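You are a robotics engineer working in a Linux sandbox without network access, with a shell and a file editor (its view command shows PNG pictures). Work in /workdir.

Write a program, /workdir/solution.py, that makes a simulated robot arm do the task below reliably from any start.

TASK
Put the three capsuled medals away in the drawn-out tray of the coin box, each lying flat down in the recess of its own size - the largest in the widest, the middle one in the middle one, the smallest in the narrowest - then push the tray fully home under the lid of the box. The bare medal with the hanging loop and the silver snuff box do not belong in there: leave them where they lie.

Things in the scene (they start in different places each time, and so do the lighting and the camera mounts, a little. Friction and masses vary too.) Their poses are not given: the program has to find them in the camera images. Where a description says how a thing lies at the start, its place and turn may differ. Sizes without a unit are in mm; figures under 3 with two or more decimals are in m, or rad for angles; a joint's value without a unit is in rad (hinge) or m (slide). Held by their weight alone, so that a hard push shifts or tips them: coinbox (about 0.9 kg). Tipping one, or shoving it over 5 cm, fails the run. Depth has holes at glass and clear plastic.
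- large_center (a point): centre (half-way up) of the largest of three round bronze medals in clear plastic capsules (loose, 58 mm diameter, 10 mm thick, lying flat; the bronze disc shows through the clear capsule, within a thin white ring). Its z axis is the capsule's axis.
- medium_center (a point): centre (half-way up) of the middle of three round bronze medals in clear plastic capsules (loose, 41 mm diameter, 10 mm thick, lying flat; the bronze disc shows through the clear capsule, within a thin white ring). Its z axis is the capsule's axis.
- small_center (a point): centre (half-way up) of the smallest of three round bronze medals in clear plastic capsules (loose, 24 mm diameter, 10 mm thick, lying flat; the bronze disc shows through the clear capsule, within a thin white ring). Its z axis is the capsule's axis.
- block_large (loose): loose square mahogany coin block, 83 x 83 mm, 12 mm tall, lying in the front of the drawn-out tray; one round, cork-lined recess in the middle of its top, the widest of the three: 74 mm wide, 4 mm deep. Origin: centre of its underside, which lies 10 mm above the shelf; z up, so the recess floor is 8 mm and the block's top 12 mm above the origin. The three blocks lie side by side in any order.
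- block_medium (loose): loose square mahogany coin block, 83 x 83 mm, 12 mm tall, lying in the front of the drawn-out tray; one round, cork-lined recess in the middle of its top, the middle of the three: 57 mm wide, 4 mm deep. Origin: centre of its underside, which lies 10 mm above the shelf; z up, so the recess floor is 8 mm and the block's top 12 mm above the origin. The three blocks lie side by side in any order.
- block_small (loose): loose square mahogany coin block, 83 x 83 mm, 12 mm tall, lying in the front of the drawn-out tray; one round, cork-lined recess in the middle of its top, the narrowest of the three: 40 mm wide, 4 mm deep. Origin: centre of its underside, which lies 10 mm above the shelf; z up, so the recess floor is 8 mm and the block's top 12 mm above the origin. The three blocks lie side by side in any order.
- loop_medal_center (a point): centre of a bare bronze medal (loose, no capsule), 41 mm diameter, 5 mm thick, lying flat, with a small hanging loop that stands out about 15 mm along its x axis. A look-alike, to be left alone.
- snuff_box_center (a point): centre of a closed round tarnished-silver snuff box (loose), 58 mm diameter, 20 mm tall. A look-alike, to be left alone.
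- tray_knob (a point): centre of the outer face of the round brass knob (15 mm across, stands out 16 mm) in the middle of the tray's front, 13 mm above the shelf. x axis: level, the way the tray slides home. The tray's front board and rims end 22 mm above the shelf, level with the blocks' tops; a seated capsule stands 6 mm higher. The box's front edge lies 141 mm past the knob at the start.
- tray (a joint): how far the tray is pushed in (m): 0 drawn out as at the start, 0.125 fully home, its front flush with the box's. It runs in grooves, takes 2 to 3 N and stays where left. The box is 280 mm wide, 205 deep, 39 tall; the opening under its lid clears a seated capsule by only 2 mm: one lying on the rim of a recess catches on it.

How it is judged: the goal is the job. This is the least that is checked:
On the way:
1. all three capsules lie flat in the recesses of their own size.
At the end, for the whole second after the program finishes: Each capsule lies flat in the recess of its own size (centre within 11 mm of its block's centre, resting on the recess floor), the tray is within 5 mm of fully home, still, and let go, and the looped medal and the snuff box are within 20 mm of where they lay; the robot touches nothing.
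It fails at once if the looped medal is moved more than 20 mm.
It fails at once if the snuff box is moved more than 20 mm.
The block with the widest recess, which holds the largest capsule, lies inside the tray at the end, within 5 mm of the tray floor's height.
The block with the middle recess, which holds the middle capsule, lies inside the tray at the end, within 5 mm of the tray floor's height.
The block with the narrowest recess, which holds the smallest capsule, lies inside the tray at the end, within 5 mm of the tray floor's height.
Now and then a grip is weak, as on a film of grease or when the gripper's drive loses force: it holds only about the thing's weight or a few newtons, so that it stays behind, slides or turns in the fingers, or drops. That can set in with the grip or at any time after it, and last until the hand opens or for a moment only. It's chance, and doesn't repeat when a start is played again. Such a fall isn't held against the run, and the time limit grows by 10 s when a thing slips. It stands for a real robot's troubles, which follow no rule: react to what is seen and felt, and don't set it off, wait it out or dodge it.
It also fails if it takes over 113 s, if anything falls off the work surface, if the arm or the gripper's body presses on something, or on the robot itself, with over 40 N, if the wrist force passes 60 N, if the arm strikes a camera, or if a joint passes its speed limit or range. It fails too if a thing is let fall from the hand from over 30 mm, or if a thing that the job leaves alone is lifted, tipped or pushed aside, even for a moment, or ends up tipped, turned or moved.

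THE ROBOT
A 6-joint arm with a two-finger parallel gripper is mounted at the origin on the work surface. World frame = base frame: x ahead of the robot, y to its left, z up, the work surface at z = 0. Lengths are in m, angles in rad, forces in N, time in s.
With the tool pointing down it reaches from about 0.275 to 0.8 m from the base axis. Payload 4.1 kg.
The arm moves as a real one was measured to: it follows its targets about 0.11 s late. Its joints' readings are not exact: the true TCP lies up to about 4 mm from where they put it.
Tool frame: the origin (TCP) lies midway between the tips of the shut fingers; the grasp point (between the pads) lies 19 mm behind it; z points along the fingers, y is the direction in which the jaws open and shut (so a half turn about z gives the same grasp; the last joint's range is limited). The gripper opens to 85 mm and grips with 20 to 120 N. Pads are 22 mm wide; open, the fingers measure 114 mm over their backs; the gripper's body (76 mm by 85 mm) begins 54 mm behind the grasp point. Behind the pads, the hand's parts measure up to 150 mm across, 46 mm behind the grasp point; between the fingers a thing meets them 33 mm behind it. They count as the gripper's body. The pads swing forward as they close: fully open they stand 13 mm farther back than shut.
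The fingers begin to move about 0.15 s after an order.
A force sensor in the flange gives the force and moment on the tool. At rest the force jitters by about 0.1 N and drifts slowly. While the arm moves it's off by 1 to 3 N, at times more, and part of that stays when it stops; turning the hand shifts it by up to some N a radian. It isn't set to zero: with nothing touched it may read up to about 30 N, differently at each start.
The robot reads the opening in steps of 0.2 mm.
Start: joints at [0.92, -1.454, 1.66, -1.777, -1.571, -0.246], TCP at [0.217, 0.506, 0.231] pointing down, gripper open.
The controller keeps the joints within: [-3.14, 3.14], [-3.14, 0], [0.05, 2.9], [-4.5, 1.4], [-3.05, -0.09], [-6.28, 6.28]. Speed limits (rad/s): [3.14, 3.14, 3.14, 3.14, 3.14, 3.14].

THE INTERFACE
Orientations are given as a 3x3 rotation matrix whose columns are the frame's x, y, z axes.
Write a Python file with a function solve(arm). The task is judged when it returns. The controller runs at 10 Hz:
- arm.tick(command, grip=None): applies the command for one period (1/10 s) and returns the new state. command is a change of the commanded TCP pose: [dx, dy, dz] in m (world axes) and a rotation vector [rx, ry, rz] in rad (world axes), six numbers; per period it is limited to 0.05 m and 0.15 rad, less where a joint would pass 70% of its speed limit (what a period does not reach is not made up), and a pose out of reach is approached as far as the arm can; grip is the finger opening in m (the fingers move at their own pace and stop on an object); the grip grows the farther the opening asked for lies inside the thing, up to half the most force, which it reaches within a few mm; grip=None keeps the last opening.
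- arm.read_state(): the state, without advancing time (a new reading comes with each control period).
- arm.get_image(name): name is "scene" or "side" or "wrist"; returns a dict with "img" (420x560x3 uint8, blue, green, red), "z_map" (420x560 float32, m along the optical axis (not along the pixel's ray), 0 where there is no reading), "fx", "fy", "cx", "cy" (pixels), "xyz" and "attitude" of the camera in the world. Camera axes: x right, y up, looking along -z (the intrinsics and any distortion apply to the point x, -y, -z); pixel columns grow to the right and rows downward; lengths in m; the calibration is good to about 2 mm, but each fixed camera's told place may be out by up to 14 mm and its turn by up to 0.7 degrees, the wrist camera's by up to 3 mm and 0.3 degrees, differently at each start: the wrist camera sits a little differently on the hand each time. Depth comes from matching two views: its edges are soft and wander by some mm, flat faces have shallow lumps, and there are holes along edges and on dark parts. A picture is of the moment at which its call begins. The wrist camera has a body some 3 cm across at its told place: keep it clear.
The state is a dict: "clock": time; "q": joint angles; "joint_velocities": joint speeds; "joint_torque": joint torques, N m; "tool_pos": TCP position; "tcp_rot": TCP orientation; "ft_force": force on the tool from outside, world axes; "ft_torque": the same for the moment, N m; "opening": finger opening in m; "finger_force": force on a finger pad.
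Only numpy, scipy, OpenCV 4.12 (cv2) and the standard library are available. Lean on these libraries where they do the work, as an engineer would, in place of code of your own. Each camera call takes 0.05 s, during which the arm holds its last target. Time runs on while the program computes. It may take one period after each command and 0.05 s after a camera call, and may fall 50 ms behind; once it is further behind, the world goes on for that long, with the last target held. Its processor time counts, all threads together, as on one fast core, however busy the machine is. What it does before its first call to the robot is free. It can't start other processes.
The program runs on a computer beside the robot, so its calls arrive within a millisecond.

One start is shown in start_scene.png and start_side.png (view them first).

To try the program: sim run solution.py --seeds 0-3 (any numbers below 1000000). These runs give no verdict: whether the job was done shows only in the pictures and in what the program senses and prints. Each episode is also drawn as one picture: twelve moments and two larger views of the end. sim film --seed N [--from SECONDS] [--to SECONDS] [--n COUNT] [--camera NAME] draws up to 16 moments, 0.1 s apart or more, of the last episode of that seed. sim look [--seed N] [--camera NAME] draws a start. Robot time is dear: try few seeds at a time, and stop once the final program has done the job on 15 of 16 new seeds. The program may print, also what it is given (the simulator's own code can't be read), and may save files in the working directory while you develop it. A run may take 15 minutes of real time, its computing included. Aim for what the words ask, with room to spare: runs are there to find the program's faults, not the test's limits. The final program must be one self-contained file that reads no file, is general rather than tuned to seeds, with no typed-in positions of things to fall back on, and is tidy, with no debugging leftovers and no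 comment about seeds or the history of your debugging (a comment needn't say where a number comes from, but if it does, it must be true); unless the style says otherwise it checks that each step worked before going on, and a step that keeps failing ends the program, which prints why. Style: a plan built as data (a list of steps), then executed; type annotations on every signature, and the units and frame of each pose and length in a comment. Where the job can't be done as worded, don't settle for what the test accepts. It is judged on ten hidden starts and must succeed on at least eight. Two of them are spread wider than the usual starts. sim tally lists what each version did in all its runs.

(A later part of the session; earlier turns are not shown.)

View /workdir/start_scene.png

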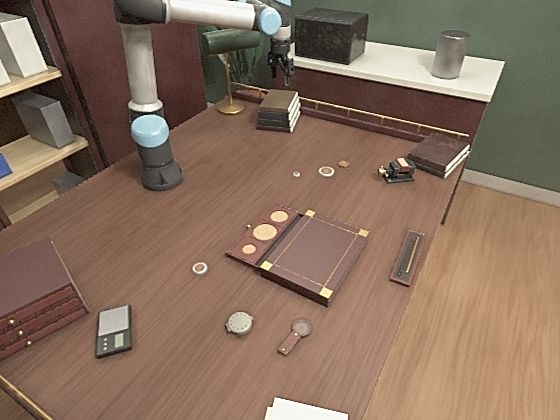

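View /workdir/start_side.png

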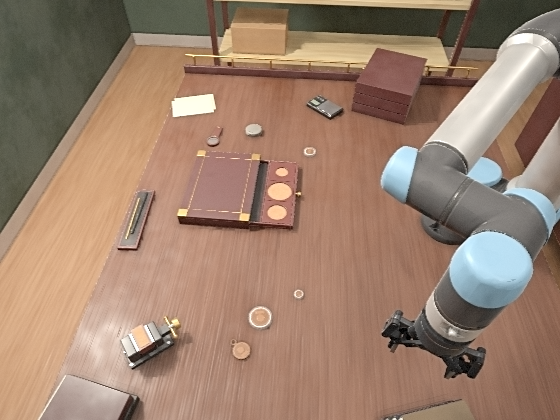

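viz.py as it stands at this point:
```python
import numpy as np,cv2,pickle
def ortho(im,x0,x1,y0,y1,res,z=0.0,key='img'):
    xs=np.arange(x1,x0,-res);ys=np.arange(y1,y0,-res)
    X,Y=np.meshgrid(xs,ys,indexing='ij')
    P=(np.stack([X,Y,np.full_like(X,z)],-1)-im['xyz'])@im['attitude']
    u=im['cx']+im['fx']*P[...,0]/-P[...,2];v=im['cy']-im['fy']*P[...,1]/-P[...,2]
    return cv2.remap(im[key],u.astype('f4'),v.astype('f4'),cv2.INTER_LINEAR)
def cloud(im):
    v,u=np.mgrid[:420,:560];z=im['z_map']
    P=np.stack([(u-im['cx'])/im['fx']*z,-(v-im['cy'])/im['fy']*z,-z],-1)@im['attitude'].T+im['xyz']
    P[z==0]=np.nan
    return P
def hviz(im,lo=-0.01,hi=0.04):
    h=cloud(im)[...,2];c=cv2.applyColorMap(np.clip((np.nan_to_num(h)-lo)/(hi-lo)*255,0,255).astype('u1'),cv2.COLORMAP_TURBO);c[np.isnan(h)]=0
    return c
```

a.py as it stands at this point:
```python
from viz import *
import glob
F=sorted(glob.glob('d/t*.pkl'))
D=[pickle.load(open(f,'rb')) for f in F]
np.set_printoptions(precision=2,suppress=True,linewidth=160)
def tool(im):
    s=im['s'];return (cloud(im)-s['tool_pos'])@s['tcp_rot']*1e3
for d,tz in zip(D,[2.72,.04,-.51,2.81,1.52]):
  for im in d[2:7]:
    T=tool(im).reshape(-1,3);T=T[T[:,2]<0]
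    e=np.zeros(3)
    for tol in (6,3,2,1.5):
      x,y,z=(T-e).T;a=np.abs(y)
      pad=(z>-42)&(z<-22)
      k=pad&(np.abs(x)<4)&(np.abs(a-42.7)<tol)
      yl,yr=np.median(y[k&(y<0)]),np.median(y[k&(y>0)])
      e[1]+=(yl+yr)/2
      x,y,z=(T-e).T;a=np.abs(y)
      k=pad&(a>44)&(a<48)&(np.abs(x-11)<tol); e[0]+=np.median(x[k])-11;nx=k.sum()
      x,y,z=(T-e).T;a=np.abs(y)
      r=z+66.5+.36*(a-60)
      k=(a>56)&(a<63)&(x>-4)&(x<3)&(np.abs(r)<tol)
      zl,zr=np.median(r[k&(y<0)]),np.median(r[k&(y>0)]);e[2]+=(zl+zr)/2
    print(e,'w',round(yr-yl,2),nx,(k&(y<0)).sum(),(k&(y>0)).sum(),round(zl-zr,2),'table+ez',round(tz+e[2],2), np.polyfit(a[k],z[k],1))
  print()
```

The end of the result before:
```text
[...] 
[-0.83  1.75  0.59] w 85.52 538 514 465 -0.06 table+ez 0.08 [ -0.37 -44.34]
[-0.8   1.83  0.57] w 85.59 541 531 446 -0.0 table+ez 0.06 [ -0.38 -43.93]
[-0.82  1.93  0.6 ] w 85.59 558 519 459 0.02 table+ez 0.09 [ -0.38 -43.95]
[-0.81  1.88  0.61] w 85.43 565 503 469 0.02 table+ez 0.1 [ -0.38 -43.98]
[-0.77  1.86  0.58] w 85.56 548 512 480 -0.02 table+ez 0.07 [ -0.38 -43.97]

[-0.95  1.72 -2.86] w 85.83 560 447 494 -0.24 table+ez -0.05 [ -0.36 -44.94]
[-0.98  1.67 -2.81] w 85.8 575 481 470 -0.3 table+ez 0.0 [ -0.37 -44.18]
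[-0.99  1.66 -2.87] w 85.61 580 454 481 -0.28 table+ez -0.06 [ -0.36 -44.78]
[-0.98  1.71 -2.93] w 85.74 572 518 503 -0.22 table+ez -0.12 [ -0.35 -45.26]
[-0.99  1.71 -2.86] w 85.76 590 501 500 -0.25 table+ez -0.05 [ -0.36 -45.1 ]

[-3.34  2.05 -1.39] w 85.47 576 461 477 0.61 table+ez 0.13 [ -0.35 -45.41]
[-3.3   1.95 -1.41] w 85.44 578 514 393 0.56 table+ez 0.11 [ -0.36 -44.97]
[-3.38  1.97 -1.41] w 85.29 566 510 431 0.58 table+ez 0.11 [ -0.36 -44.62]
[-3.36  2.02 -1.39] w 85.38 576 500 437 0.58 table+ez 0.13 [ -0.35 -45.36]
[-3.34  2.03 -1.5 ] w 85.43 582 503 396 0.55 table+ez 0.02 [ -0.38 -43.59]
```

```bash
cd /workdir; cat > a.py <<'E'
from viz import *
import glob
F=sorted(glob.glob('d/t*.pkl'))
D=[pickle.load(open(f,'rb')) for f in F]
np.set_printoptions(precision=1,suppress=True,linewidth=200)
for d,k,(u,v) in [(0,2,(318,192)),(0,2,(370,73)),(0,4,(213,116)),(1,3,(40,286)),(1,2,(292,286)),(3,4,(178,19))]:
    im=D[d][k];P=cloud(im);c=np.nanmedian(P[v-2:v+3,u-2:u+3].reshape(-1,3),0)
    r=np.hypot(*np.mgrid[-v:420-v,-u:560-u])*im['z_map'][v,u]/im['fx']*1e3
    print(c*1e3)
    for a in range(0,34,1):
        m=(r>=a-.5)&(r<a+.5)
        if m.any() and a>4: print('  ',a,im['img'][m].mean(0),np.round(np.nanmedian(P[m][:,2])*1e3,1),np.isnan(P[m][:,2]).mean().round(1),end='|' if a%3 else '\n')
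    print()
im=D[3][5]
cv2.imwrite('m.png',np.hstack([ortho(im,.4,.63,-.17,.17,.0004,.022),cv2.resize(D[1][3]['img'][260:318,10:70],(575,575))[:ortho(im,.4,.63,-.17,.17,.0004,.022).shape[0]]]))
E
python3 a.py 2>/dev/null
```

View /workdir/m.png

```text
[512.6 284.5  12.4]
   5 [149.5 169.8 210.2] 12.3 0.0|   6 [149.5 169.5 210. ] 12.6 0.0
   7 [148.9 168.8 208.9] 12.6 0.0|   8 [147.4 167.  206.8] 12.5 0.0|   9 [146.5 165.9 205.5] 12.0 0.0
   10 [144.5 163.5 202.7] 12.2 0.0|   11 [142.6 161.4 200.2] 12.2 0.0|   12 [140.8 159.3 198.1] 12.0 0.0
   13 [140.1 158.3 196.8] 12.1 0.0|   14 [141.  158.9 197.1] 11.7 0.0|   15 [141.2 159.1 197.1] 11.8 0.0
   16 [140.7 158.2 196. ] 12.0 0.0|   17 [139.1 156.6 193.8] 11.8 0.0|   18 [138.2 155.3 191.6] 11.8 0.0
   19 [139.8 156.3 190.9] 11.9 0.0|   20 [145.2 160.7 193.1] 12.2 0.0|   21 [154.7 168.4 196.8] 12.3 0.0
   22 [172.1 183.7 207.7] 12.0 0.0|   23 [200.9 210.4 230. ] 11.8 0.0|   24 [227.2 233.7 247.5] 11.5 0.0
   25 [226.4 230.7 239.2] 11.1 0.4|   26 [210.9 213.6 221.7] 11.0 0.7|   27 [188.1 189.8 199.5] 8.5 1.0
   28 [164.1 165.5 176.4] 3.4 0.8|   29 [144.  145.7 159. ] 3.3 0.5|   30 [127.7 130.1 145.6] 3.2 0.2
   31 [120.8 123.9 142. ] 3.0 0.0|   32 [121.2 125.2 145.5] 3.1 0.0|   33 [123.1 127.7 149.4] 3.1 0.0

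[676.7 213.2  12.8]
   5 [134.1 153.4 192.1] 12.7 0.0|   6 [130.1 149.2 187.5] 12.9 0.0
   7 [123.4 142.1 179.9] 12.5 0.0|   8 [123.  141.2 178.5] 12.3 0.0|   9 [123.3 141.  177.4] 12.1 0.0
   10 [124.8 141.8 176.9] 12.1 0.0|   11 [127.1 143.  175.8] 12.4 0.0|   12 [133.5 147.9 177.2] 12.2 0.0
   13 [143.8 156.8 182.9] 12.4 0.0|   14 [170.1 180.4 201.6] 12.4 0.0|   15 [198.1 205.6 221.8] 12.2 0.1
   16 [210.6 216.3 229.6] 12.0 0.3|   17 [208.7 212.4 222.8] 11.8 0.5|   18 [191.1 193.2 202.2] 11.9 0.7
   19 [171.9 173.3 182.5] 8.7 1.0|   20 [158.1 159.2 169.3] 3.7 0.9|   21 [145.6 147.  159.2] 3.4 0.7
   22 [128.9 131.2 146.4] 3.9 0.4|   23 [114.8 118.  135.6] 3.7 0.0|   24 [108.2 112.3 131.8] 3.7 0.0
   25 [105.7 110.6 132.3] 3.8 0.0|   26 [106.6 112.3 135. ] 3.8 0.0|   27 [106.  111.8 135.3] 3.7 0.0
   28 [107.  113.1 137.1] 3.5 0.0|   29 [108.1 114.2 138.6] 3.7 0.0|   30 [107.4 113.6 138.1] 3.6 0.0
   31 [108.  114.1 138.7] 3.6 0.0|   32 [107.2 113.4 138.1] 3.6 0.0|   33 [107.8 113.9 138.6] 3.6 0.0

[ 618.  -289.4   11.9]
   5 [144.9 160.9 194.2] 11.5 0.0|   6 [148.1 162.3 192.4] 11.9 0.0
   7 [166.3 177.5 202.5] 11.8 0.0|   8 [196.1 204.4 224.4] 11.5 0.0|   9 [216.8 223.4 238.9] 10.6 0.1
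   10 [228.1 232.7 247.1] 9.7 0.5|   11 [208.6 211.7 224.7] 8.7 0.9|   12 [173.1 175.6 189.2] 3.4 0.7
   13 [149.3 151.7 166.3] 3.1 0.4|   14 [120.2 123.2 140.1] 2.9 0.0|   15 [113.  116.6 135.8] 2.7 0.0
   16 [115.1 119.2 140. ] 2.6 0.0|   17 [119.8 124.4 146.6] 2.6 0.0|   18 [121.3 126.3 149.4] 2.9 0.0
   19 [122.1 127.3 151.2] 2.9 0.0|   20 [123.1 128.4 152.7] 2.8 0.0|   21 [123.2 128.5 152.9] 2.9 0.0
   22 [123.1 128.4 153.1] 2.7 0.0|   23 [123.7 129.2 153.9] 2.7 0.0|   24 [123.6 129.1 153.9] 2.7 0.0
   25 [124.3 129.8 154.6] 2.9 0.0|   26 [125.  130.5 155.5] 2.9 0.0|   27 [125.7 131.2 156.3] 2.8 0.0
   28 [126.2 131.7 156.8] 2.8 0.0|   29 [126.6 132.2 157.4] 2.9 0.0|   30 [126.7 132.3 157.5] 2.9 0.0
   31 [127.2 132.7 158. ] 2.9 0.0|   32 [127.6 133.2 158.6] 3.0 0.0|   33 [127.7 133.2 158.6] 2.9 0.0

[379.8 317.5   8. ]
   5 [223.6 229.2 241. ] 8.4 0.0|   6 [214.6 220.6 236.3] 7.9 0.0
   7 [215.4 221.3 239.4] 7.6 0.0|   8 [221.  227.1 245. ] 7.7 0.0|   9 [226.8 232.5 250.4] 7.6 0.0
   10 [226.4 231.7 248.8] 7.4 0.0|   11 [227.2 232.  247.7] 7.3 0.0|   12 [228.1 232.5 247.2] 7.6 0.0
   13 [227.4 231.  245.8] 7.6 0.0|   14 [228.  230.5 243. ] 7.5 0.0|   15 [239.3 240.8 247.4] 7.4 0.0
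   16 [249.1 249.6 252.8] 6.8 0.2|   17 [227.8 228.3 236.2] 6.2 0.9|   18 [193.8 194.5 204.1] nan 1.0
   19 [173.4 174.5 184.8] nan 1.0|   20 [156.3 158.2 169.9] -1.3 1.0|   21 [140.3 143.3 157.1] -1.2 0.6
   22 [130.  133.9 149.7] -1.3 0.4|   23 [120.6 125.6 143.6] -1.4 0.3|   24 [116.5 122.5 142.7] -1.3 0.2
   25 [115.3 122.2 143.8] -1.3 0.2|   26 [115.2 122.5 145.5] -1.3 0.1|   27 [115.2 123.  147.2] -1.5 0.0
   28 [117.  125.2 150.2] -1.5 0.0|   29 [118.2 126.5 151.9] -1.3 0.0|   30 [118.9 127.4 153.3] -1.4 0.0
   31 [120.2 128.8 155. ] -1.4 0.0|   32 [121.2 129.8 156.2] -1.5 0.0|   33 [121.4 130.1 156.5] -1.2 0.0

[379.4 320.5   8.8]
   5 [144.9 167.8 209.6] 8.3 0.0|   6 [142.6 165.5 207. ] 8.9 0.0
   7 [138.8 161.2 202.1] 8.7 0.0|   8 [137.2 158.9 199.2] 8.5 0.0|   9 [137.5 158.5 197.6] 8.5 0.0
   10 [138.2 157.7 195.1] 8.8 0.0|   11 [141.4 158.8 193.2] 8.8 0.0|   12 [147.5 163.  194.5] 8.9 0.0
   13 [166.9 179.3 206.5] 8.7 0.0|   14 [201.2 209.4 228.6] 8.4 0.0|   15 [226.1 231.3 242.6] 8.1 0.0
   16 [242.8 245.6 251.7] 7.6 0.1|   17 [227.9 230.2 239.9] 6.7 0.5|   18 [196.6 198.4 209.8] 5.8 0.9
   19 [173.8 175.8 188.1] nan 1.0|   20 [153.6 156.6 170.7] 0.2 0.8|   21 [134.1 138.5 155.6] -0.3 0.5
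   22 [117.3 123.  142.9] 0.0 0.1|   23 [108.2 115.4 138.4] -0.2 0.0|   24 [107.2 115.9 141.5] 0.3 0.0
   25 [108.5 118.  145.3] 0.0 0.0|   26 [109.8 119.9 148.4] -0.4 0.0|   27 [110.  120.5 149.8] 0.1 0.0
   28 [109.5 120.3 150.1] 0.2 0.0|   29 [109.5 120.3 150.3] 0.0 0.0|   30 [109.2 120.2 150.3] 0.1 0.0
   31 [109.6 120.6 150.8] -0.1 0.0|   32 [109.8 120.8 150.9] -0.1 0.0|   33 [109.5 120.5 150.7] -0.1 0.0

[nan nan nan]
```

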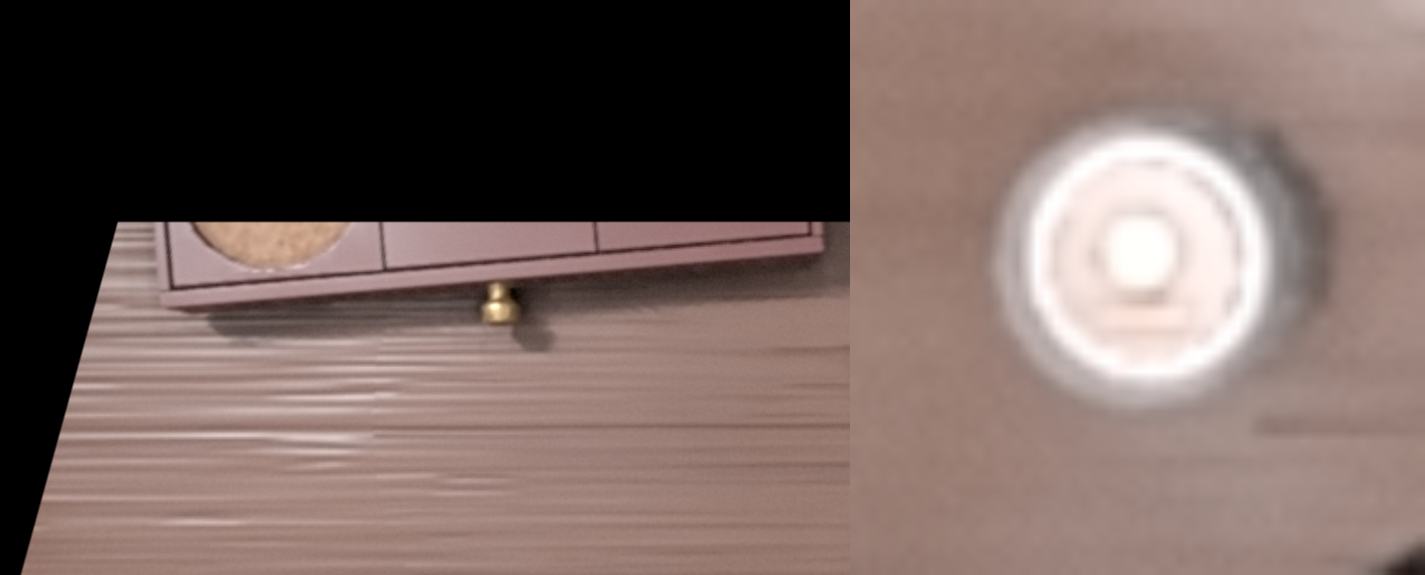

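```bash
cd /workdir; cat > solution.py <<'E'
"""Put three capsuled medals in their recesses in a coin box's tray, then push the tray home.

Lengths are in m, angles in rad, forces in N and times in s throughout. Frames:
  world  the robot's base frame; "heights" are measured from the work surface as the camera sees it
  tool   origin at the TCP, z along the fingers, y along the jaws' travel; the camera is on the +x side
  box    level; origin in the middle of the lid's front edge, u the way the tray slides home, v to its left

The arm is too stiff to feel for the table, so every height comes from the wrist camera, which is
first calibrated against the fingers. The steps of the job are listed in PLAN, at the end.
"""
from __future__ import annotations

from dataclasses import dataclass
from typing import Any, Callable

import cv2
import numpy as np
from scipy import ndimage
from scipy.spatial.transform import Rotation

Array = np.ndarray


@dataclass(frozen=True)
class Size:
    """One capsule and the recess that belongs to it."""
    name: str
    radius: float         # m, outside of the capsule
    ring_radius: float    # m, middle of its white ring
    recess_radius: float  # m


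LARGE = Size("large", 0.029, 0.0248, 0.037)
MEDIUM = Size("medium", 0.0205, 0.0162, 0.0285)
SMALL = Size("small", 0.012, 0.0096, 0.020)
SIZES = (LARGE, MEDIUM, SMALL)

# The things (m; heights above the work surface).
FACE_HEIGHT = 0.0088     # the medal's face, which the depth image shows, above the capsule's underside
RECESS_FLOOR = 0.018
TRAY_TOP = 0.022
LID_TOP = 0.039
BOX_HALF_WIDTH = 0.140
TRAY_TRAVEL = 0.125
ROW_BEHIND_FRONT = 0.048  # the row of recesses behind the tray's front
KNOB_LENGTH = 0.016

# The hand (m, tool frame).
FULL_OPENING = 0.085
PAD_HALF_WIDTH = 0.011
FINGER_THICKNESS = 0.0145
REACH = (0.29, 0.78)     # usable distance of the TCP from the base axis

# How the job is done (m unless noted).
SURVEY_BEARINGS = (0.96, 0.48, 0.0, -0.48, -0.96)  # rad, about the base axis
SURVEY_RADIUS = 0.42     # TCP from the base axis
SURVEY_HEIGHT = 0.33     # TCP height
SURVEY_TILT = 0.3        # rad, turns the camera to look straight down
CAPSULE_LOOK_HEIGHT = 0.10
TRAY_LOOK_HEIGHT = 0.14
SQUEEZE = 0.002          # opening asked for, inside the capsule's diameter
CARRY_CLEARANCE = 0.016  # fingertips above whatever they pass over
RELEASE_GAP = 0.002      # capsule above the recess floor, and fingertips above the block, at release
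PUSH_HEIGHT = 0.007      # fingertip height while pushing the knob
PUSH_RUN_UP = 0.010
PUSH_OVERTRAVEL = 0.001
HOME_TOLERANCE = 0.0025
FAST, CARRY, SLOW = 0.45, 0.28, 0.09  # m/s, peak speeds
TURN_RATE = 1.3          # rad/s, peak
PERIOD = 0.1             # s
BUMP_FORCE = 15.0        # N, change of wrist force that stops a move


class StepFailed(Exception):
    """A step did not have the result it should have; it may be tried again."""


# ---------------------------------------------------------------- geometry

def heading(yaw: float) -> Array:
    """Level unit vector (world x, y) at the angle yaw."""
    return np.array([np.cos(yaw), np.sin(yaw)])


def level_axes(yaw: float) -> Array:
    """2x2 matrix whose columns are the axes (world x, y) of a level frame turned by yaw."""
    return np.column_stack([heading(yaw), heading(yaw + np.pi / 2)])


def pointing_down(yaw: float, tilt: float = 0.0) -> Array:
    """Tool orientation (world): fingers down, tool x at yaw, fingertips swung towards +x by tilt."""
    return Rotation.from_euler("ZXY", [yaw, np.pi, tilt]).as_matrix()


def tip_setback(opening: float) -> float:
    """How far (m) the fingertips stand behind the TCP at an opening (m); they swing on a link."""
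    link, pivot = 0.0575, 0.0055
    return float(np.sqrt(link**2 - pivot**2) - np.sqrt(link**2 - (opening / 2 - pivot)**2))


def grid(first: Array, second: Array) -> Array:
    """All pairs of two coordinate lists, shaped (len(first), len(second), 2)."""
    return np.stack(np.meshgrid(first, second, indexing="ij"), axis=-1)


def at_height(xy: Array, height: float | Array) -> Array:
    """Points (..., 3) made of level positions (..., 2) and a height."""
    return np.concatenate([xy, np.broadcast_to(height, xy.shape[:-1])[..., None]], axis=-1)


def robust_fit(design: Array, values: Array, tolerances: tuple[float, ...]) -> tuple[Array, Array]:
    """Least squares with ever tighter outlier rejection; returns coefficients and the inlier mask."""
    inliers = np.abs(values - np.median(values)) <= tolerances[0]
    for tolerance in tolerances[1:]:
        coefficients = np.linalg.lstsq(design[inliers], values[inliers], rcond=None)[0]
        inliers = np.abs(values - design @ coefficients) <= tolerance
    return coefficients, inliers


def band_kernel(cell: float, bands: tuple[tuple[float, float], ...]) -> Array:
    """Filter kernel that sums weight x (mean over a thin circle) for bands of (radius m, weight)."""
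    reach = int(max(radius for radius, _ in bands) / cell) + 2
    distance = cell * np.hypot(*np.mgrid[-reach:reach + 1, -reach:reach + 1])
    circles = [np.clip(1 - np.abs(distance - radius) / cell, 0, None) for radius, _ in bands]
    return sum(weight * c / c.sum() for c, (_, weight) in zip(circles, bands)).astype(np.float32)


# ---------------------------------------------------------------- seeing

def camera_points(shot: dict[str, Any]) -> Array:
    """Every pixel's point (m, camera frame); NaN where there is no depth."""
    depth = np.where(shot["z_map"] > 0, shot["z_map"], np.nan)
    row, column = np.indices(depth.shape)
    return np.stack([(column - shot["cx"]) / shot["fx"] * depth,
                     (shot["cy"] - row) / shot["fy"] * depth, -depth], axis=-1)


def camera_error(shot: dict[str, Any], state: dict[str, Any]) -> Array:
    """How far (m, tool frame) the fully open fingers appear from where they really are."""
    world = camera_points(shot).reshape(-1, 3) @ shot["attitude"].T + shot["xyz"]
    hand = (world - state["tool_pos"]) @ state["tcp_rot"]
    hand = hand[hand[:, 2] < 0]
    error = np.zeros(3)
    for tolerance in (0.006, 0.003, 0.002, 0.0015):
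        x, y, z = (hand - error).T
        out = np.abs(y) - state["opening"] / 2
        on_pad = (z > -0.042) & (z < -0.022)
        faces = (  # per axis: a flat face's patch, and how far its points lie off the face
            (on_pad & (out > 0.001) & (out < 0.0055), x - PAD_HALF_WIDTH),  # pads' sides
            (on_pad & (np.abs(x) < 0.004), np.sign(y) * out),               # pads' gripping faces
            ((out > 0.013) & (out < 0.020) & (np.abs(x) < 0.004),           # fingers' sloping heels
             z + 0.068 + 0.36 * (np.abs(y) - 0.060)))
        for axis, (patch, offset) in enumerate(faces):
            fingers = [offset[patch & side & (np.abs(offset) < tolerance)] for side in (y < 0, y > 0)]
            if min(len(points) for points in fingers) < 15:
                raise StepFailed("the fingers do not show in the depth image")
            error[axis] += np.mean([np.median(points) for points in fingers])
    return error


class View:
    """A wrist picture, corrected for the camera's error and levelled on the table it shows."""

    def __init__(self, shot: dict[str, Any], state: dict[str, Any], error: Array) -> None:
        tcp, tool = state["tool_pos"], state["tcp_rot"]
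        camera = shot["xyz"] - tool @ error - tcp           # m, world axes, from the TCP
        points = camera_points(shot) @ shot["attitude"].T + camera
        sample = points[::5, ::5].reshape(-1, 3)
        sample = sample[np.abs(sample[:, 2] + tcp[2]) < 0.012]
        if len(sample) < 200:
            raise StepFailed("too little of the table is in view")
        (slope_x, slope_y, below), _ = robust_fit(
            at_height(sample[:, :2], 1.0), sample[:, 2], (0.004, 0.002, 0.0015, 0.0015))
        level = Rotation.from_rotvec([-slope_y, slope_x, 0.0]).as_matrix()
        self.shot = shot
        self.table_z = float(tcp[2] + below)                # m, the table's world z by the arm's readings
        self.tcp = at_height(tcp[:2], -below)               # m, world x, y and height, as are all below
        self.camera = level @ camera + self.tcp
        self.attitude = level @ shot["attitude"]
        self.points = (points @ level.T + self.tcp).astype(np.float32)
        near_hand = cv2.dilate((points @ tool[:, 2] < 0.02).astype(np.uint8), np.ones((11, 11)))
        self.scenery = self.points[(near_hand == 0) & np.isfinite(points[..., 2])]
        self.blue = shot["img"][..., 0].astype(np.float32)  # tells white from bronze and wood
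        self.heights = cv2.medianBlur(np.nan_to_num(self.points[..., 2]), 3)

    def sample(self, image: Array, points: Array, interpolation: int = cv2.INTER_LINEAR) -> Array:
        """A per-pixel image's values where a 2-D array of points shows; NaN outside the picture."""
        x, y, z = np.moveaxis((points - self.camera) @ self.attitude, -1, 0)
        column = (self.shot["cx"] - self.shot["fx"] * x / z).astype(np.float32)
        row = (self.shot["cy"] + self.shot["fy"] * y / z).astype(np.float32)
        return cv2.remap(image, column, row, interpolation, borderValue=(np.nan,) * 4)


@dataclass(frozen=True)
class Capsule:
    """A capsule as it was seen."""
    centre: Array   # m, world x, y and height of the middle of the medal's face
    normal: Array   # unit vector, world axes, up from that face
    quality: float  # contrast of its ring, grey levels

    @property
    def tilt(self) -> float:
        """Angle (rad) between the face and the level."""
        return float(np.arccos(self.normal[2]))


def fit_capsule(view: View, size: Size, guess: Array) -> Capsule | None:
    """Fit the face's plane and the white ring near guess (m, x, y, height); None if they are not there."""
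    angles = np.linspace(0, 2 * np.pi, 48, endpoint=False)
    spokes = np.column_stack([np.cos(angles), np.sin(angles)])
    radii = size.ring_radius + np.arange(-0.0045, 0.0066, 0.0003)
    face_radii = np.sqrt(np.linspace(0.05, 1, 10)) * (size.ring_radius - 0.003)
    centre, axes = guess, np.eye(3)[:2]
    for _ in range(3):
        disc = centre + face_radii[:, None, None] * (spokes @ axes)
        face = view.sample(view.points, disc, cv2.INTER_NEAREST).reshape(-1, 3)
        face = face[np.isfinite(face[:, 2])] - centre
        if len(face) < 200:
            return None
        (slope_x, slope_y, rise), flat = robust_fit(
            at_height(face[:, :2], 1.0), face[:, 2], (0.015, 0.004, 0.002, 0.002))
        normal = np.array([-slope_x, -slope_y, 1.0]) / np.sqrt(1 + slope_x**2 + slope_y**2)
        ray = centre - view.camera
        centre = centre + ray * rise * normal[2] / (ray @ normal)
        first = np.cross([0.0, 1.0, 0.0], normal)
        axes = np.array([first, np.cross(normal, first)]) / np.linalg.norm(first)

        profiles = np.nan_to_num(view.sample(view.blue, centre + radii[:, None, None] * (spokes @ axes)))
        peaks = radii[ndimage.gaussian_filter1d(profiles, 2, axis=0).argmax(axis=0)]
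        (*shift, radius), on_ring = robust_fit(at_height(spokes, 1.0), peaks, (0.006, 0.002, 0.001, 0.001))
        centre = centre + shift @ axes
        if flat.mean() < 0.7 or on_ring.mean() < 0.4:
            return None
    ring = profiles.max(axis=0)
    over_face, over_outside = np.median(ring - profiles[0]), np.median(ring - profiles[-1])
    if on_ring.mean() < 0.7 or abs(radius - size.ring_radius) > 0.0015 or over_face < 12 or over_outside < 12:
        return None
    white, bronze = (np.median(view.sample(view.shot["img"], centre + r * (spokes @ axes)[None])[0], axis=0)
                     for r in (radius, radius - 0.0045))
    if white[0] < 0.88 * white[2] or bronze[0] / max(bronze[2], 1) > white[0] / white[2] - 0.04:
        return None
    return Capsule(centre, normal, float(over_face))


def find_capsules(view: View) -> dict[Size, Capsule]:
    """The capsules in a view, whether they lie on the table, the tray or the lid."""
    cell = 0.0015
    low, high = np.percentile(view.scenery[::20, :2], [0.1, 99.9], axis=0)
    plan = grid(np.arange(low[0], high[0], cell), np.arange(low[1], high[1], cell))
    found: dict[Size, Capsule] = {}
    for support in (0.0, RECESS_FLOOR, LID_TOP):
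        plane = at_height(plan, support + FACE_HEIGHT)
        picture = np.nan_to_num(view.sample(view.blue, plane), nan=float(view.blue.mean()))
        for size in SIZES:
            r = size.ring_radius
            score = cv2.filter2D(picture, -1, band_kernel(cell, ((r, 1), (r - 0.0035, -0.6), (r + 0.0055, -0.4))))
            peaks = (score == cv2.dilate(score, np.ones((11, 11)))) & (score > 12)
            for guess in plane[peaks][np.argsort(-score[peaks])[:3]]:
                capsule = fit_capsule(view, size, guess)
                if capsule and (size not in found or capsule.quality > found[size].quality):
                    found[size] = capsule
    return found


@dataclass(frozen=True)
class Box:
    """The box frame, and the state of the tray."""
    origin: Array    # m, world x, y
    yaw: float       # rad, of u from world x
    tray_out: float  # m, the tray's front ahead of the box's

    def world(self, uv: Array | tuple[float, float]) -> Array:
        """World x, y (m) of positions (..., 2) in the box frame (m)."""
        return self.origin + np.asarray(uv) @ level_axes(self.yaw).T


def fit_box(view: View, guess: Box) -> Box:
    """Measure the lid's front and side edges and the tray's front, starting from a rough pose."""
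    def edges(box: Box, scans: Array, height: float) -> Array:
        """Where (m, box frame) each row of scan points first climbs to a surface of that height."""
        on_top = view.sample(view.heights, at_height(box.world(scans), height)) > height - 0.006
        climbs = on_top.any(axis=1) & ~on_top[:, 0]
        if climbs.mean() < 0.5:
            raise StepFailed("the box's edges are not where they were expected")
        return scans[climbs, on_top[climbs].argmax(axis=1)]

    box, step = guess, 0.0005
    across = np.arange(0.02, 0.12, 0.002)
    across = np.concatenate([-across, across])
    side = grid(np.arange(0.012, 0.04, 0.002), BOX_HALF_WIDTH + np.arange(0.02, -0.02, -step))
    for _ in range(2):
        front = edges(box, grid(np.arange(-0.025, 0.025, step), across).swapaxes(0, 1), LID_TOP)
        (slope, ahead), _ = robust_fit(np.vander(front[:, 1], 2), front[:, 0], (0.015, 0.004, 0.002, 0.002))
        box = Box(box.world((ahead, 0.0)), box.yaw - float(np.arctan(slope)), box.tray_out)
        left, right = (np.median(edges(box, side * [1, sign], LID_TOP)[:, 1]) for sign in (1, -1))
        box = Box(box.world((0.0, (left + right) / 2)), box.yaw, box.tray_out)
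    if abs(left - right - 2 * BOX_HALF_WIDTH) > 0.008:
        raise StepFailed("what was taken for the lid has the wrong width")
    tray = edges(box, grid(np.arange(-TRAY_TRAVEL - 0.01, 0.01, step), across).swapaxes(0, 1), TRAY_TOP)
    return Box(box.origin, box.yaw, -float(np.median(tray[:, 0])))


def find_recesses(view: View, box: Box) -> dict[Size, Array]:
    """Centres (m, world x, y) of the recesses that are empty."""
    cell = 0.001
    along, across = np.arange(-0.055, 0.055, cell), np.arange(-0.14, 0.14, cell)
    plan = box.world(grid(along + ROW_BEHIND_FRONT - box.tray_out, across))
    heights = np.nan_to_num(view.sample(view.heights, at_height(plan, (TRAY_TOP + RECESS_FLOOR) / 2)))
    rim = np.clip((heights - RECESS_FLOOR) / (TRAY_TOP - RECESS_FLOOR), 0, 1)
    in_row = (np.abs(along)[:, None] < 0.010) & (np.abs(across) < 0.10)
    found = {}
    for size in SIZES:
        r = size.recess_radius
        bands = ((r + 0.001, 0.5), (r + 0.0025, 0.5), (r - 0.001, -0.4), (r - 0.0025, -0.3), (r / 4, -0.3))
        score = cv2.filter2D(rim, -1, band_kernel(cell, bands)) * in_row
        if score.max() > 0.55:
            found[size] = plan[score > score.max() - 0.05].mean(axis=0)
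    return found


class HeightMap:
    """The height (m) of what stands on the table, on a grid in world x, y; the newest view counts."""
    CELL = 0.002
    CORNER = np.array([-0.1, -0.9])

    def __init__(self) -> None:
        self.heights = np.zeros((550, 900), np.float32)
        self.xy = self.CORNER + self.CELL * grid(*map(np.arange, self.heights.shape))

    def index(self, xy: Array) -> tuple[Array, ...]:
        """Grid indices of world positions (..., 2)."""
        cells = np.rint((xy - self.CORNER) / self.CELL).astype(int)
        return tuple(np.moveaxis(np.clip(cells, 0, np.subtract(self.heights.shape, 1)), -1, 0))

    def add(self, view: View) -> None:
        """Overwrite the cells that a view shows with their mean height."""
        cells = np.ravel_multi_index(self.index(view.scenery[:, :2]), self.heights.shape)
        count = np.bincount(cells, minlength=self.heights.size)
        total = np.bincount(cells, view.scenery[:, 2], self.heights.size)
        self.heights.flat[count > 0] = total[count > 0] / count[count > 0]

    def within(self, centre: Array, radius: float) -> Array:
        """Mask of the cells within radius (m) of centre (m, world x, y)."""
        return np.hypot(*np.moveaxis(self.xy - centre, -1, 0)) < radius

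    def tallest(self, distance: float) -> Array:
        """The grid of the greatest heights in a square that reaches out by distance (m)."""
        width = 2 * int(distance / self.CELL) + 1
        return cv2.dilate(cv2.medianBlur(self.heights, 3), np.ones((width, width)))

    def find_box(self) -> Box:
        """Rough pose of the box, by matching the shape of its lid and drawn-out tray."""
        coarse = self.heights[::2, ::2]
        layers = np.dstack([np.abs(coarse - top) < 0.006 for top in (LID_TOP, TRAY_TOP)]).astype(np.float32)
        offsets = grid(*[2 * self.CELL * np.arange(-50, 51)] * 2)
        best_score, best = 0.0, None
        for yaw in np.radians(np.arange(-90, 91, 4)):
            u, v = np.moveaxis(offsets @ level_axes(yaw), -1, 0)
            inside = np.abs(v) < BOX_HALF_WIDTH
            lid = inside & (u > 0) & (u < 0.08)
            tray = inside & (u > -TRAY_TRAVEL) & (u < 2 * ROW_BEHIND_FRONT - TRAY_TRAVEL)
            template = np.dstack([lid * 1.0 - (inside & (u < 0) & (u > -0.04)), tray]).astype(np.float32)
            scores = cv2.matchTemplate(layers, template, cv2.TM_CCORR) / (lid.sum() + tray.sum())
            _, score, _, (column, row) = cv2.minMaxLoc(scores)
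            if score > best_score:
                best_score, best = score, Box(self.xy[2 * (row + 50), 2 * (column + 50)], yaw, TRAY_TRAVEL)
        if best_score < 0.6:
            raise StepFailed("no coin box with a drawn-out tray is in sight")
        return best

    def route(self, start: Array, goal: Array, lowest: float, laden: bool) -> Array:
        """Fingertip path (m, world x, y, height >= lowest) that keeps the hand clear of everything.

        It bends once, to stay within reach and, when laden, to pass over bare table where it can.
        """
        vias = np.vstack([(start + goal) / 2, self.xy[::15, ::15].reshape(-1, 2)])
        t = np.linspace(0, 1, 30)[:, None, None]
        paths = np.concatenate([start + t * (vias - start), (vias + t * (goal - vias))[1:]])
        radius = np.linalg.norm(paths, axis=-1)
        cost = 1 + 100.0 * ((radius < REACH[0]) | (radius > REACH[1]))
        if laden:
            under = self.tallest(0.04)[self.index(paths)]
            cost += 2.0 * (under > 0.003) + 4.0 * (under > LID_TOP - 0.006)
        lengths = np.linalg.norm(np.diff(paths, axis=0), axis=-1)
        path = paths[:, (lengths * cost[1:]).sum(axis=0).argmin()]
        cells = self.index(path)
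        needed = np.maximum(self.tallest(0.045)[cells] + CARRY_CLEARANCE,   # under the fingers
                            self.tallest(0.10)[cells] - CARRY_CLEARANCE)    # under the rest of the hand
        apart = np.linalg.norm(path[:, None] - path, axis=-1)
        return at_height(path, np.maximum((needed - 0.4 * apart).max(axis=1), lowest))


@dataclass(frozen=True)
class Grasp:
    """How to take hold of a capsule."""
    yaw: float         # rad, of tool x from world x
    opening: float     # m, on the way down
    tip_height: float  # m, of the fingertips once they hold it


def plan_grasp(terrain: HeightMap, size: Size, capsule: Capsule, preferred_yaw: float) -> Grasp:
    """The deepest grasp that has room for the hand, turned as little as need be from preferred_yaw."""
    centre = capsule.centre[:2]
    around = terrain.within(centre, 0.13) & ~terrain.within(centre, size.radius + 0.003)
    offsets, heights = terrain.xy[around] - centre, cv2.medianBlur(terrain.heights, 3)[around]
    for depth in (0.0048, 0.0033, 0.002):  # fingertips below the medal's face
        tip = capsule.centre[2] - depth
        options = []
        for opening in 2 * size.radius + np.array([0.014, 0.008]):
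            parts = (  # half sizes along tool x and y, and the underside's height above the tips
                (PAD_HALF_WIDTH, opening / 2 + FINGER_THICKNESS, 0.0), (0.020, 0.075, 0.035), (0.10, 0.045, 0.065))
            for turn in np.radians(np.arange(-90, 91, 7.5)):
                axes = level_axes(preferred_yaw + turn)
                room = 0.012
                for half_x, half_y, underside in parts:
                    outside = np.abs(offsets[heights > tip + underside - 0.0012] @ axes) - [half_x, half_y]
                    room = min(room, outside.max(axis=1).min(initial=room))
                slant = abs(capsule.normal[:2] @ axes[:, 1]) if capsule.tilt > 0.1 else 0.0
                if room >= 0.002:
                    merit = room - 0.002 * abs(turn) - 0.05 * slant + 0.5 * opening
                    options.append((merit, Grasp(preferred_yaw + turn, opening, tip)))
        if options:
            return max(options, key=lambda option: option[0])[1]
    raise StepFailed(f"there is no room for the fingers round the {size.name} capsule")


# ---------------------------------------------------------------- moving

class Robot:
    """Smooth, force-guarded moves of the arm and its gripper. Poses are the TCP's, in the world frame."""

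    def __init__(self, arm: Any) -> None:
        self.arm = arm
        self.state: dict[str, Any] = arm.read_state()
        self.grip: float = FULL_OPENING  # m, the opening asked for

    @property
    def position(self) -> Array:
        """The TCP (m, world)."""
        return self.state["tool_pos"]

    def tick(self, shift: Array = np.zeros(3), turn: Array = np.zeros(3)) -> None:
        """One control period; shift (m) and turn (rotation vector) are in world axes."""
        self.state = self.arm.tick(np.concatenate([shift, turn]), self.grip)

    def settle(self) -> None:
        """Wait until the arm has caught up with its target."""
        for _ in range(8):
            before = self.position
            self.tick()
            if np.linalg.norm(self.position - before) < 0.0015 and np.abs(self.state["joint_velocities"]).max() < 0.01:
                return

    def move(self, waypoints: Array, speed: float, rotation: Array | None = None,
             abort: Callable[[], bool] | None = None) -> bool:
        """Go through waypoints (m, world) while turning to rotation; False if abort() stopped the move."""
        path = np.vstack([self.position, waypoints])
        distance = np.concatenate([[0], np.cumsum(np.linalg.norm(np.diff(path, axis=0), axis=1))])
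        turn = np.zeros(3) if rotation is None else Rotation.from_matrix(
            rotation @ self.state["tcp_rot"].T).as_rotvec()
        duration = max(1.5 * distance[-1] / speed, 1.5 * np.linalg.norm(turn) / TURN_RATE,
                       np.sqrt(6 * distance[-1] / 2.0), 2 * PERIOD)  # the third keeps below 2 m/s^2
        t = np.linspace(0, 1, int(np.ceil(duration / PERIOD)) + 1)
        progress = 3 * t**2 - 2 * t**3
        targets = np.column_stack([np.interp(progress * distance[-1], distance, axis) for axis in path.T])
        unloaded = self.state["ft_force"]
        for i in range(1, len(t)):
            self.tick(targets[i] - targets[i - 1], turn * (progress[i] - progress[i - 1]))
            if np.linalg.norm(self.state["ft_force"] - unloaded) > BUMP_FORCE:
                self.tick(targets[max(i - 3, 0)] - targets[i])
                self.settle()
                raise StepFailed("the hand met something")
            if abort and abort():
                self.settle()
                return False
        self.settle()
        if np.linalg.norm(self.position - path[-1]) > 0.003:
            raise StepFailed(f"the arm cannot reach {np.round(path[-1], 3)}")
        return True

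    def set_opening(self, opening: float) -> None:
        """Ask for an opening (m) and wait until the fingers have stopped."""
        self.grip = opening
        for tick in range(20):
            before = self.state["opening"]
            self.tick()
            if tick >= 2 and abs(self.state["opening"] - before) < 0.0003:
                return

    def is_empty(self) -> bool:
        """Whether the fingers have shut to the opening asked for, so that nothing is between them."""
        return self.state["opening"] < self.grip + 0.4 * SQUEEZE


# ---------------------------------------------------------------- the job

class Job:
    """What is known about the scene, and the steps that act on it."""

    def __init__(self, arm: Any) -> None:
        self.robot = Robot(arm)
        self.terrain = HeightMap()
        self.camera_error = np.zeros(3)          # m, tool frame
        self.table_z = 0.0                       # m, the table's world z by the arm's readings, at the last look
        self.box: Box | None = None
        self.capsules: dict[Size, Capsule] = {}  # as last seen
        self.recesses: dict[Size, Array] = {}    # m, world x, y

    def snap(self) -> View:
        """Take a wrist picture."""
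        view = View(self.robot.arm.get_image("wrist"), self.robot.state, self.camera_error)
        self.table_z = view.table_z
        return view

    def look(self) -> tuple[View, dict[Size, Capsule]]:
        """Take a picture with the hand empty; note the heights and the capsules it shows."""
        view = self.snap()
        self.terrain.add(view)
        seen = find_capsules(view)
        self.capsules.update(seen)
        return view, seen

    def tcp_for(self, tips: Array, opening: float) -> Array:
        """TCP positions (m, world) that put the fingertips at tips (m, world x, y, height)."""
        return tips + [0.0, 0.0, self.table_z - tip_setback(opening)]

    def travel(self, goal: Array, height: float, rotation: Array) -> None:
        """Take the empty hand to goal (m, world x, y) at a height (m), or above it where things are tall."""
        here = self.robot.position
        path = self.terrain.route(here[:2], goal, min(height, CAPSULE_LOOK_HEIGHT), laden=False)
        if here[2] < path[0, 2] - 0.02:
            self.robot.move(path[0], FAST)
        path[:, 2] = np.maximum(path[:, 2], np.linspace(self.robot.position[2], height, len(path)))
        self.robot.move(path, FAST, rotation)

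    def calibrate(self) -> None:
        """Find the wrist camera's error from where it sees the open fingers."""
        self.robot.set_opening(FULL_OPENING)
        self.camera_error = camera_error(self.robot.arm.get_image("wrist"), self.robot.state)

    def sweep(self, wanted: tuple[Size, ...], whole: bool) -> None:
        """Look over the table from above until the wanted capsules are seen, or over the whole of it."""
        missing = set(wanted)
        for radius, swerve in ((SURVEY_RADIUS, 0.0), (SURVEY_RADIUS - 0.1, 0.4), (SURVEY_RADIUS + 0.12, -0.4)):
            for bearing in sorted(SURVEY_BEARINGS, reverse=bool(self.robot.position[1] > 0)):
                self.travel(radius * heading(bearing), SURVEY_HEIGHT, pointing_down(bearing + swerve, SURVEY_TILT))
                missing -= self.look()[1].keys()
                if not missing and not whole:
                    return
            if not missing:
                return
            whole = False
        raise StepFailed("not in sight: the capsule(s) " + ", ".join(size.name for size in missing))

    def survey(self) -> None:
        """Map the table and find the capsules and the box."""
        self.sweep(SIZES, whole=True)
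        self.box = self.terrain.find_box()

    def look_at_box(self, swerve: float = 0.0) -> tuple[View, dict[Size, Capsule]]:
        """Measure the box from above its front edge, the hand turned by swerve (rad) from the box's u."""
        self.travel(self.box.world((ROW_BEHIND_FRONT - TRAY_TRAVEL, 0.0)), TRAY_LOOK_HEIGHT,
                    pointing_down(self.box.yaw + swerve, abs(swerve)))
        view, seen = self.look()
        self.box = fit_box(view, self.box)
        return view, seen

    def inspect_tray(self) -> None:
        """Measure the box and the three recesses."""
        self.recesses.update(find_recesses(self.look_at_box()[0], self.box))
        if len(self.recesses) < len(SIZES):
            raise StepFailed("not all three recesses can be made out")

    def is_seated(self, size: Size) -> bool:
        """Whether the capsule, when last seen, lay flat on the floor of its own recess."""
        capsule = self.capsules[size]
        off_centre = np.linalg.norm(capsule.centre[:2] - self.recesses[size])
        high_side = capsule.centre[2] + size.radius * np.sin(capsule.tilt) - FACE_HEIGHT - RECESS_FLOOR
        return off_centre < size.recess_radius - size.radius + 0.002 and abs(high_side) < 0.0022

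    def seen_seated(self, sizes: tuple[Size, ...]) -> set[Size]:
        """Look at the tray, from a second angle if need be; which of these capsules are seated."""
        seated: set[Size] = set()
        for swerve in (0.0, 0.2):
            view, seen = self.look_at_box(swerve)
            empty = find_recesses(view, self.box)
            self.recesses.update(empty)
            seated |= {size for size in sizes if size in seen and self.is_seated(size)}
            if all(size in seated or size in seen or size in empty for size in sizes):
                break
        return seated

    def approach(self, size: Size) -> Grasp:
        """Get the hand above the capsule, turned for the grasp, and measure the capsule from there."""
        robot = self.robot
        for _ in range(4):
            capsule = self.capsules[size]
            spot = capsule.centre[:2]
            bearing = float(np.arctan2(spot[1], spot[0]))
            preferred = float(np.clip(self.box.yaw, bearing - 0.5, bearing + 0.5))
            try:
                yaw = plan_grasp(self.terrain, size, capsule, preferred).yaw
            except StepFailed:
                yaw = preferred  # the closer look may yet show room
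            self.travel(spot, CAPSULE_LOOK_HEIGHT + capsule.centre[2], pointing_down(yaw))
            if size not in self.look()[1]:
                robot.move(at_height(spot, SURVEY_HEIGHT - 0.1), FAST, pointing_down(bearing, SURVEY_TILT / 2))
                if size not in self.look()[1]:
                    self.sweep((size,), whole=False)
            elif np.linalg.norm(self.capsules[size].centre[:2] - spot) < 0.03:
                return plan_grasp(self.terrain, size, self.capsules[size], preferred)
        raise StepFailed(f"the {size.name} capsule cannot be made out from close by")

    def pick(self, size: Size, grasp: Grasp) -> None:
        """Go down over the capsule and close the fingers on it."""
        robot, spot = self.robot, self.capsules[size].centre[:2]
        robot.grip = grasp.opening
        target = self.tcp_for(at_height(spot, grasp.tip_height), 2 * size.radius)
        rotation = pointing_down(grasp.yaw)
        if Rotation.from_matrix(rotation @ robot.state["tcp_rot"].T).magnitude() > 0.2:
            robot.move(at_height(spot, robot.position[2]), FAST, rotation)
        robot.move(target + [0.0, 0.0, 0.04], CARRY, rotation)
        if abs(robot.state["opening"] - grasp.opening) > 0.002:
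            robot.set_opening(grasp.opening)
        robot.move(target, SLOW)
        robot.set_opening(2 * size.radius - SQUEEZE)
        if robot.is_empty() or robot.state["opening"] > 2 * size.radius + 0.003:
            raise StepFailed(f"the fingers did not close on the {size.name} capsule")
        self.terrain.heights[self.terrain.within(spot, size.radius + 0.003)] = max(grasp.tip_height - 0.004, 0.0)

    def carry(self, size: Size) -> None:
        """Lift the capsule and take it, low over the table, to just above its recess."""
        robot = self.robot
        tips = self.terrain.route(robot.position[:2], self.recesses[size], CARRY_CLEARANCE + 0.008, laden=True)
        path = self.tcp_for(tips, 2 * size.radius)
        if not (robot.move(path[0], SLOW, abort=robot.is_empty)
                and robot.move(path, CARRY, pointing_down(self.box.yaw), abort=robot.is_empty)):
            last = self.capsules[size]
            self.capsules[size] = Capsule(at_height(robot.position[:2], last.centre[2]), last.normal, 0.0)
            raise StepFailed(f"the {size.name} capsule slipped out of the fingers")

    def put_down(self, size: Size) -> None:
        """See how the capsule sits in the fingers, lower it into its recess and let go."""
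        robot, view = self.robot, self.snap()
        tips = view.tcp + [0.0, 0.0, tip_setback(2 * size.radius)]
        held = fit_capsule(view, size, tips + [0.0, 0.0, 0.004])
        if held:
            spot = self.recesses[size] + tips[:2] - held.centre[:2]
            hang = tips[2] - held.centre[2] + FACE_HEIGHT * np.cos(held.tilt) + size.radius * np.sin(held.tilt)
        else:  # leave room for it to have turned any way
            spot, hang = self.recesses[size], max(0.8 * size.radius, 0.012)
        height = max(RECESS_FLOOR + hang, TRAY_TOP) + RELEASE_GAP
        self.capsules[size] = Capsule(at_height(self.recesses[size], TRAY_TOP), np.array([0.0, 0.0, 1.0]), 0.0)
        robot.move(self.tcp_for(at_height(spot, height), 2 * size.radius), SLOW / 2)
        robot.set_opening(2 * size.radius + 0.012)

    def stow(self, size: Size) -> None:
        """Bring one capsule from wherever it lies to its recess, and see that it is seated."""
        self.robot.grip = FULL_OPENING
        grasp = self.approach(size)
        if not self.is_seated(size):
            try:
                self.pick(size, grasp)
                self.carry(size)
                self.put_down(size)
            except StepFailed:
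                self.robot.set_opening(grasp.opening)
                self.robot.move(self.robot.position + [0.0, 0.0, 0.05], CARRY)
                raise
        if size not in self.seen_seated((size,)):
            raise StepFailed(f"the {size.name} capsule is not seated in its recess")

    def check_tray(self) -> None:
        """See that all three capsules are seated at once; put back any that is not."""
        seated = self.seen_seated(SIZES)
        for size in SIZES:
            if size not in seated:
                self.stow(size)
                raise StepFailed(f"the {size.name} capsule had to be seated again")

    def close_tray(self) -> None:
        """Push the knob with the side of the shut fingers, then see that the tray is flush."""
        robot, box = self.robot, self.box
        touching = -KNOB_LENGTH - PAD_HALF_WIDTH  # m, the TCP's u against the knob of the closed tray
        start, end, clear = (at_height(box.world((touching + u, 0.0)), PUSH_HEIGHT)
                             for u in (-box.tray_out - PUSH_RUN_UP, PUSH_OVERTRAVEL, -PUSH_RUN_UP))
        if self.terrain.tallest(PAD_HALF_WIDTH)[self.terrain.index(start[:2])] > LID_TOP / 2:
            raise StepFailed("something is in the way in front of the knob")
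        robot.grip = 0.0
        self.travel(start[:2], 0.06, pointing_down(box.yaw))
        robot.set_opening(0.0)
        self.snap()
        try:
            robot.move(self.tcp_for(start, 0.0), SLOW)
            robot.move(self.tcp_for(end, 0.0), SLOW * 0.7)
            robot.move(self.tcp_for(clear, 0.0), SLOW)
        finally:
            self.look_at_box()
        if self.box.tray_out > HOME_TOLERANCE:
            if np.linalg.norm(self.box.origin - box.origin) > 0.015:
                raise JobFailed("the tray is jammed: pushing it moves the whole box")
            raise StepFailed(f"the tray still stands out by {1000 * self.box.tray_out:.0f} mm")


class JobFailed(Exception):
    """The job cannot go on; trying again would do harm."""


@dataclass(frozen=True)
class Step:
    """A method of Job with its arguments; it raises StepFailed unless it sees that it worked."""
    title: str
    action: Callable[..., None]
    arguments: tuple[Size, ...] = ()
    attempts: int = 3


PLAN = [
    Step("calibrate the wrist camera", Job.calibrate),
    Step("survey the table", Job.survey, attempts=2),
    Step("inspect the tray", Job.inspect_tray),
    *(Step(f"stow the {size.name} capsule", Job.stow, (size,), attempts=4) for size in SIZES),
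    Step("check all three capsules", Job.check_tray),
    Step("push the tray home", Job.close_tray),
]


def run_step(job: Job, step: Step) -> None:
    """Carry out a step, trying again while it has attempts left."""
    for attempt in range(1, step.attempts + 1):
        try:
            step.action(job, *step.arguments)
            return
        except StepFailed as reason:
            print(f"{job.robot.state['clock']:5.1f} s  {step.title}, attempt {attempt}: {reason}")
    raise JobFailed(f"could not {step.title} in {step.attempts} attempts")


def solve(arm: Any) -> None:
    """Execute PLAN; stop, and say why, at a step that keeps failing."""
    job = Job(arm)
    try:
        for step in PLAN:
            run_step(job, step)
            print(f"{job.robot.state['clock']:5.1f} s  done: {step.title}")
    except JobFailed as reason:
        print(f"Stopped: {reason}")
E
cat > off.py <<'E'
import glob,pickle,time,numpy as np,solution as S
np.set_printoptions(precision=1,suppress=True,linewidth=200)
for f in sorted(glob.glob('d/t*.pkl')):
    d=pickle.load(open(f,'rb')); e=S.camera_error(d[2],d[2]['s']); print(f,e*1e3)
    M=S.HeightMap();V=[]
    for im in d[2:6]:
        t=time.process_time();v=S.View(im,im['s'],e);t1=time.process_time();M.add(v);t2=time.process_time();c=S.find_capsules(v);V.append(v)
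        print('  tz',round(v.table_z*1e3,1),np.array([t1-t,t2-t1,time.process_time()-t2])*1e3,[(k.name,x.centre*1e3,round(x.tilt,2),round(x.quality)) for k,x in c.items()])
    t=time.process_time();b=M.find_box();print(b,time.process_time()-t);b=S.fit_box(V[1],b);print(b.origin*1e3,b.yaw,b.tray_out)
    print({k.name:(x-b.origin)@S.level_axes(b.yaw)*1e3 for k,x in S.find_recesses(V[1],b).items()})
E
python3 off.py
```

```text
d/t11277.pkl [-2.2 -0.3 -0.9]
  tz 2.8 [141.9  96.  803.8] [('large', array([512.8, 284.2,   8.9]), 0.01, 90), ('medium', array([679. , 212.5,   8.8]), 0.02, 97)]
  tz 2.7 [ 27.6  12.9 609.7] [('large', array([511.3, 282.4,   8.8]), 0.01, 97), ('medium', array([677.8, 210.6,   8.7]), 0.02, 100), ('small', array([ 622.5, -286.7,    8.9]), 0.09, 77)]
  tz 2.7 [  22.9   10.8 1629.8] [('small', array([ 620.4, -288.4,    8.9]), 0.04, 83)]
  tz 2.2 [ 23.6  11.2 518.9] []
Box(origin=array([ 0.6, -0. ]), yaw=np.float64(0.24434609527920614), tray_out=0.125) 1.507525072
[595.6  -9. ] 0.23127032542064002 0.124
{'medium': array([-75.7, -84. ]), 'small': array([-76. ,  84.7])}
d/t13237.pkl [0.8 2.4 1.3]
  tz 1.6 [157.5  80.1 641.3] [('medium', array([377.1, 321.4,   8.8]), 0.02, 107)]
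  tz 1.4 [ 32.4  12.  671.5] [('large', array([ 604.5, -294.1,    9. ]), 0.01, 107), ('medium', array([377.1, 320.7,   8.9]), 0.02, 20), ('small', array([ 447.8, -242.6,    9.1]), 0.09, 88)]
  tz 1.4 [ 34.5  16.6 832.1] [('large', array([ 604. , -294.5,    8.9]), 0.01, 101), ('small', array([ 447.3, -243.1,    8.8]), 0.09, 78)]
  tz 1.2 [ 31.5  24.3 563.5] [('small', array([ 448.4, -243. ,    8.9]), 0.03, 107)]
Box(origin=array([0.6, 0. ]), yaw=np.float64(-0.5235987755982988), tray_out=0.125) 1.4946952220000007
[603.2  17.3] -0.4963263862170566 0.1245
{'large': array([-75.8,  85. ]), 'medium': array([-75.5,   0.7]), 'small': array([-75.6, -84.9])}
d/t1465.pkl [-0.8  1.8  2.1]
  tz 2.3 [ 93.8  47.  709.7] [('large', array([488.1, 476. ,   8.9]), 0.0, 109), ('small', array([398.7, 400.8,   9.2]), 0.11, 93)]
  tz 2.1 [ 21.4  10.8 568.3] [('medium', array([ 408.9, -396.1,    8.9]), 0.03, 112)]
  tz 2.1 [  22.2   10.5 2166. ] [('medium', array([ 406.5, -397.2,    9. ]), 0.01, 97)]
  tz 1.7 [ 22.2  10.5 506.2] [('medium', array([ 408.8, -395.3,    8.9]), 0.02, 115)]
Box(origin=array([0.6, 0. ]), yaw=np.float64(-0.24434609527920614), tray_out=0.125) 1.4768841540000004
[618.4   8.5] -0.2530105449952071 0.1235
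{'medium': array([-74.6,  -0.1]), 'small': array([-76.2,  85. ])}
d/t298.pkl [-1.   1.7 -1.4]
  tz 1.7 [ 96.4  47.6 718.5] [('large', array([462. , 529.5,   8.9]), 0.0, 100), ('medium', array([519.2, 176.9,   8.8]), 0.01, 101)]
  tz 1.5 [ 23.1  11.4 582.8] [('medium', array([518., 176.,   9.]), 0.03, 89), ('small', array([ 487. , -194.7,    9.1]), 0.06, 96)]
  tz 1.5 [  23.    11.2 1635.9] [('small', array([ 485.3, -195.2,    9.1]), 0.05, 75)]
  tz 1.3 [ 22.6  10.3 534.6] [('small', array([ 487. , -194.9,    9. ]), 0.03, 111)]
Box(origin=array([ 0.6, -0. ]), yaw=np.float64(0.10471975511965978), tray_out=0.125) 1.4452099979999993
[641.6 -14.9] 0.08580167471181731 0.124
{'large': array([-74.7,  85. ]), 'medium': array([-75.1, -84.9]), 'small': array([-75.1,  -0.1])}
d/t3912.pkl [-3.4  2.1  0.1]
  tz 2.3 [ 80.7  46.  721.9] [('large', array([669.8, 238.3,   8.9]), 0.02, 111), ('small', array([448.7, 364.3,   8.7]), 0.02, 98)]
  tz 2.1 [ 26.9  12.9 580.8] [('large', array([670.1, 237. ,   8.8]), 0.02, 82), ('medium', array([ 367.6, -357.5,    8.9]), 0.02, 109), ('small', array([448.8, 363.1,   9. ]), 0.03, 65)]
  tz 2.1 [ 21.6  11.5 564.3] [('medium', array([ 367. , -358.7,    8.9]), 0.01, 104)]
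  tz 1.8 [ 23.5  11.1 521.6] [('medium', array([ 368.2, -358. ,    8.9]), 0.03, 119)]
Box(origin=array([ 0.6, -0. ]), yaw=np.float64(0.24434609527920614), tray_out=0.125) 1.4553603979999998
[638.8 -28.3] 0.23392097099177897 0.1235
{'medium': array([-75.,  85.]), 'small': array([-75.8, -84. ])}
```

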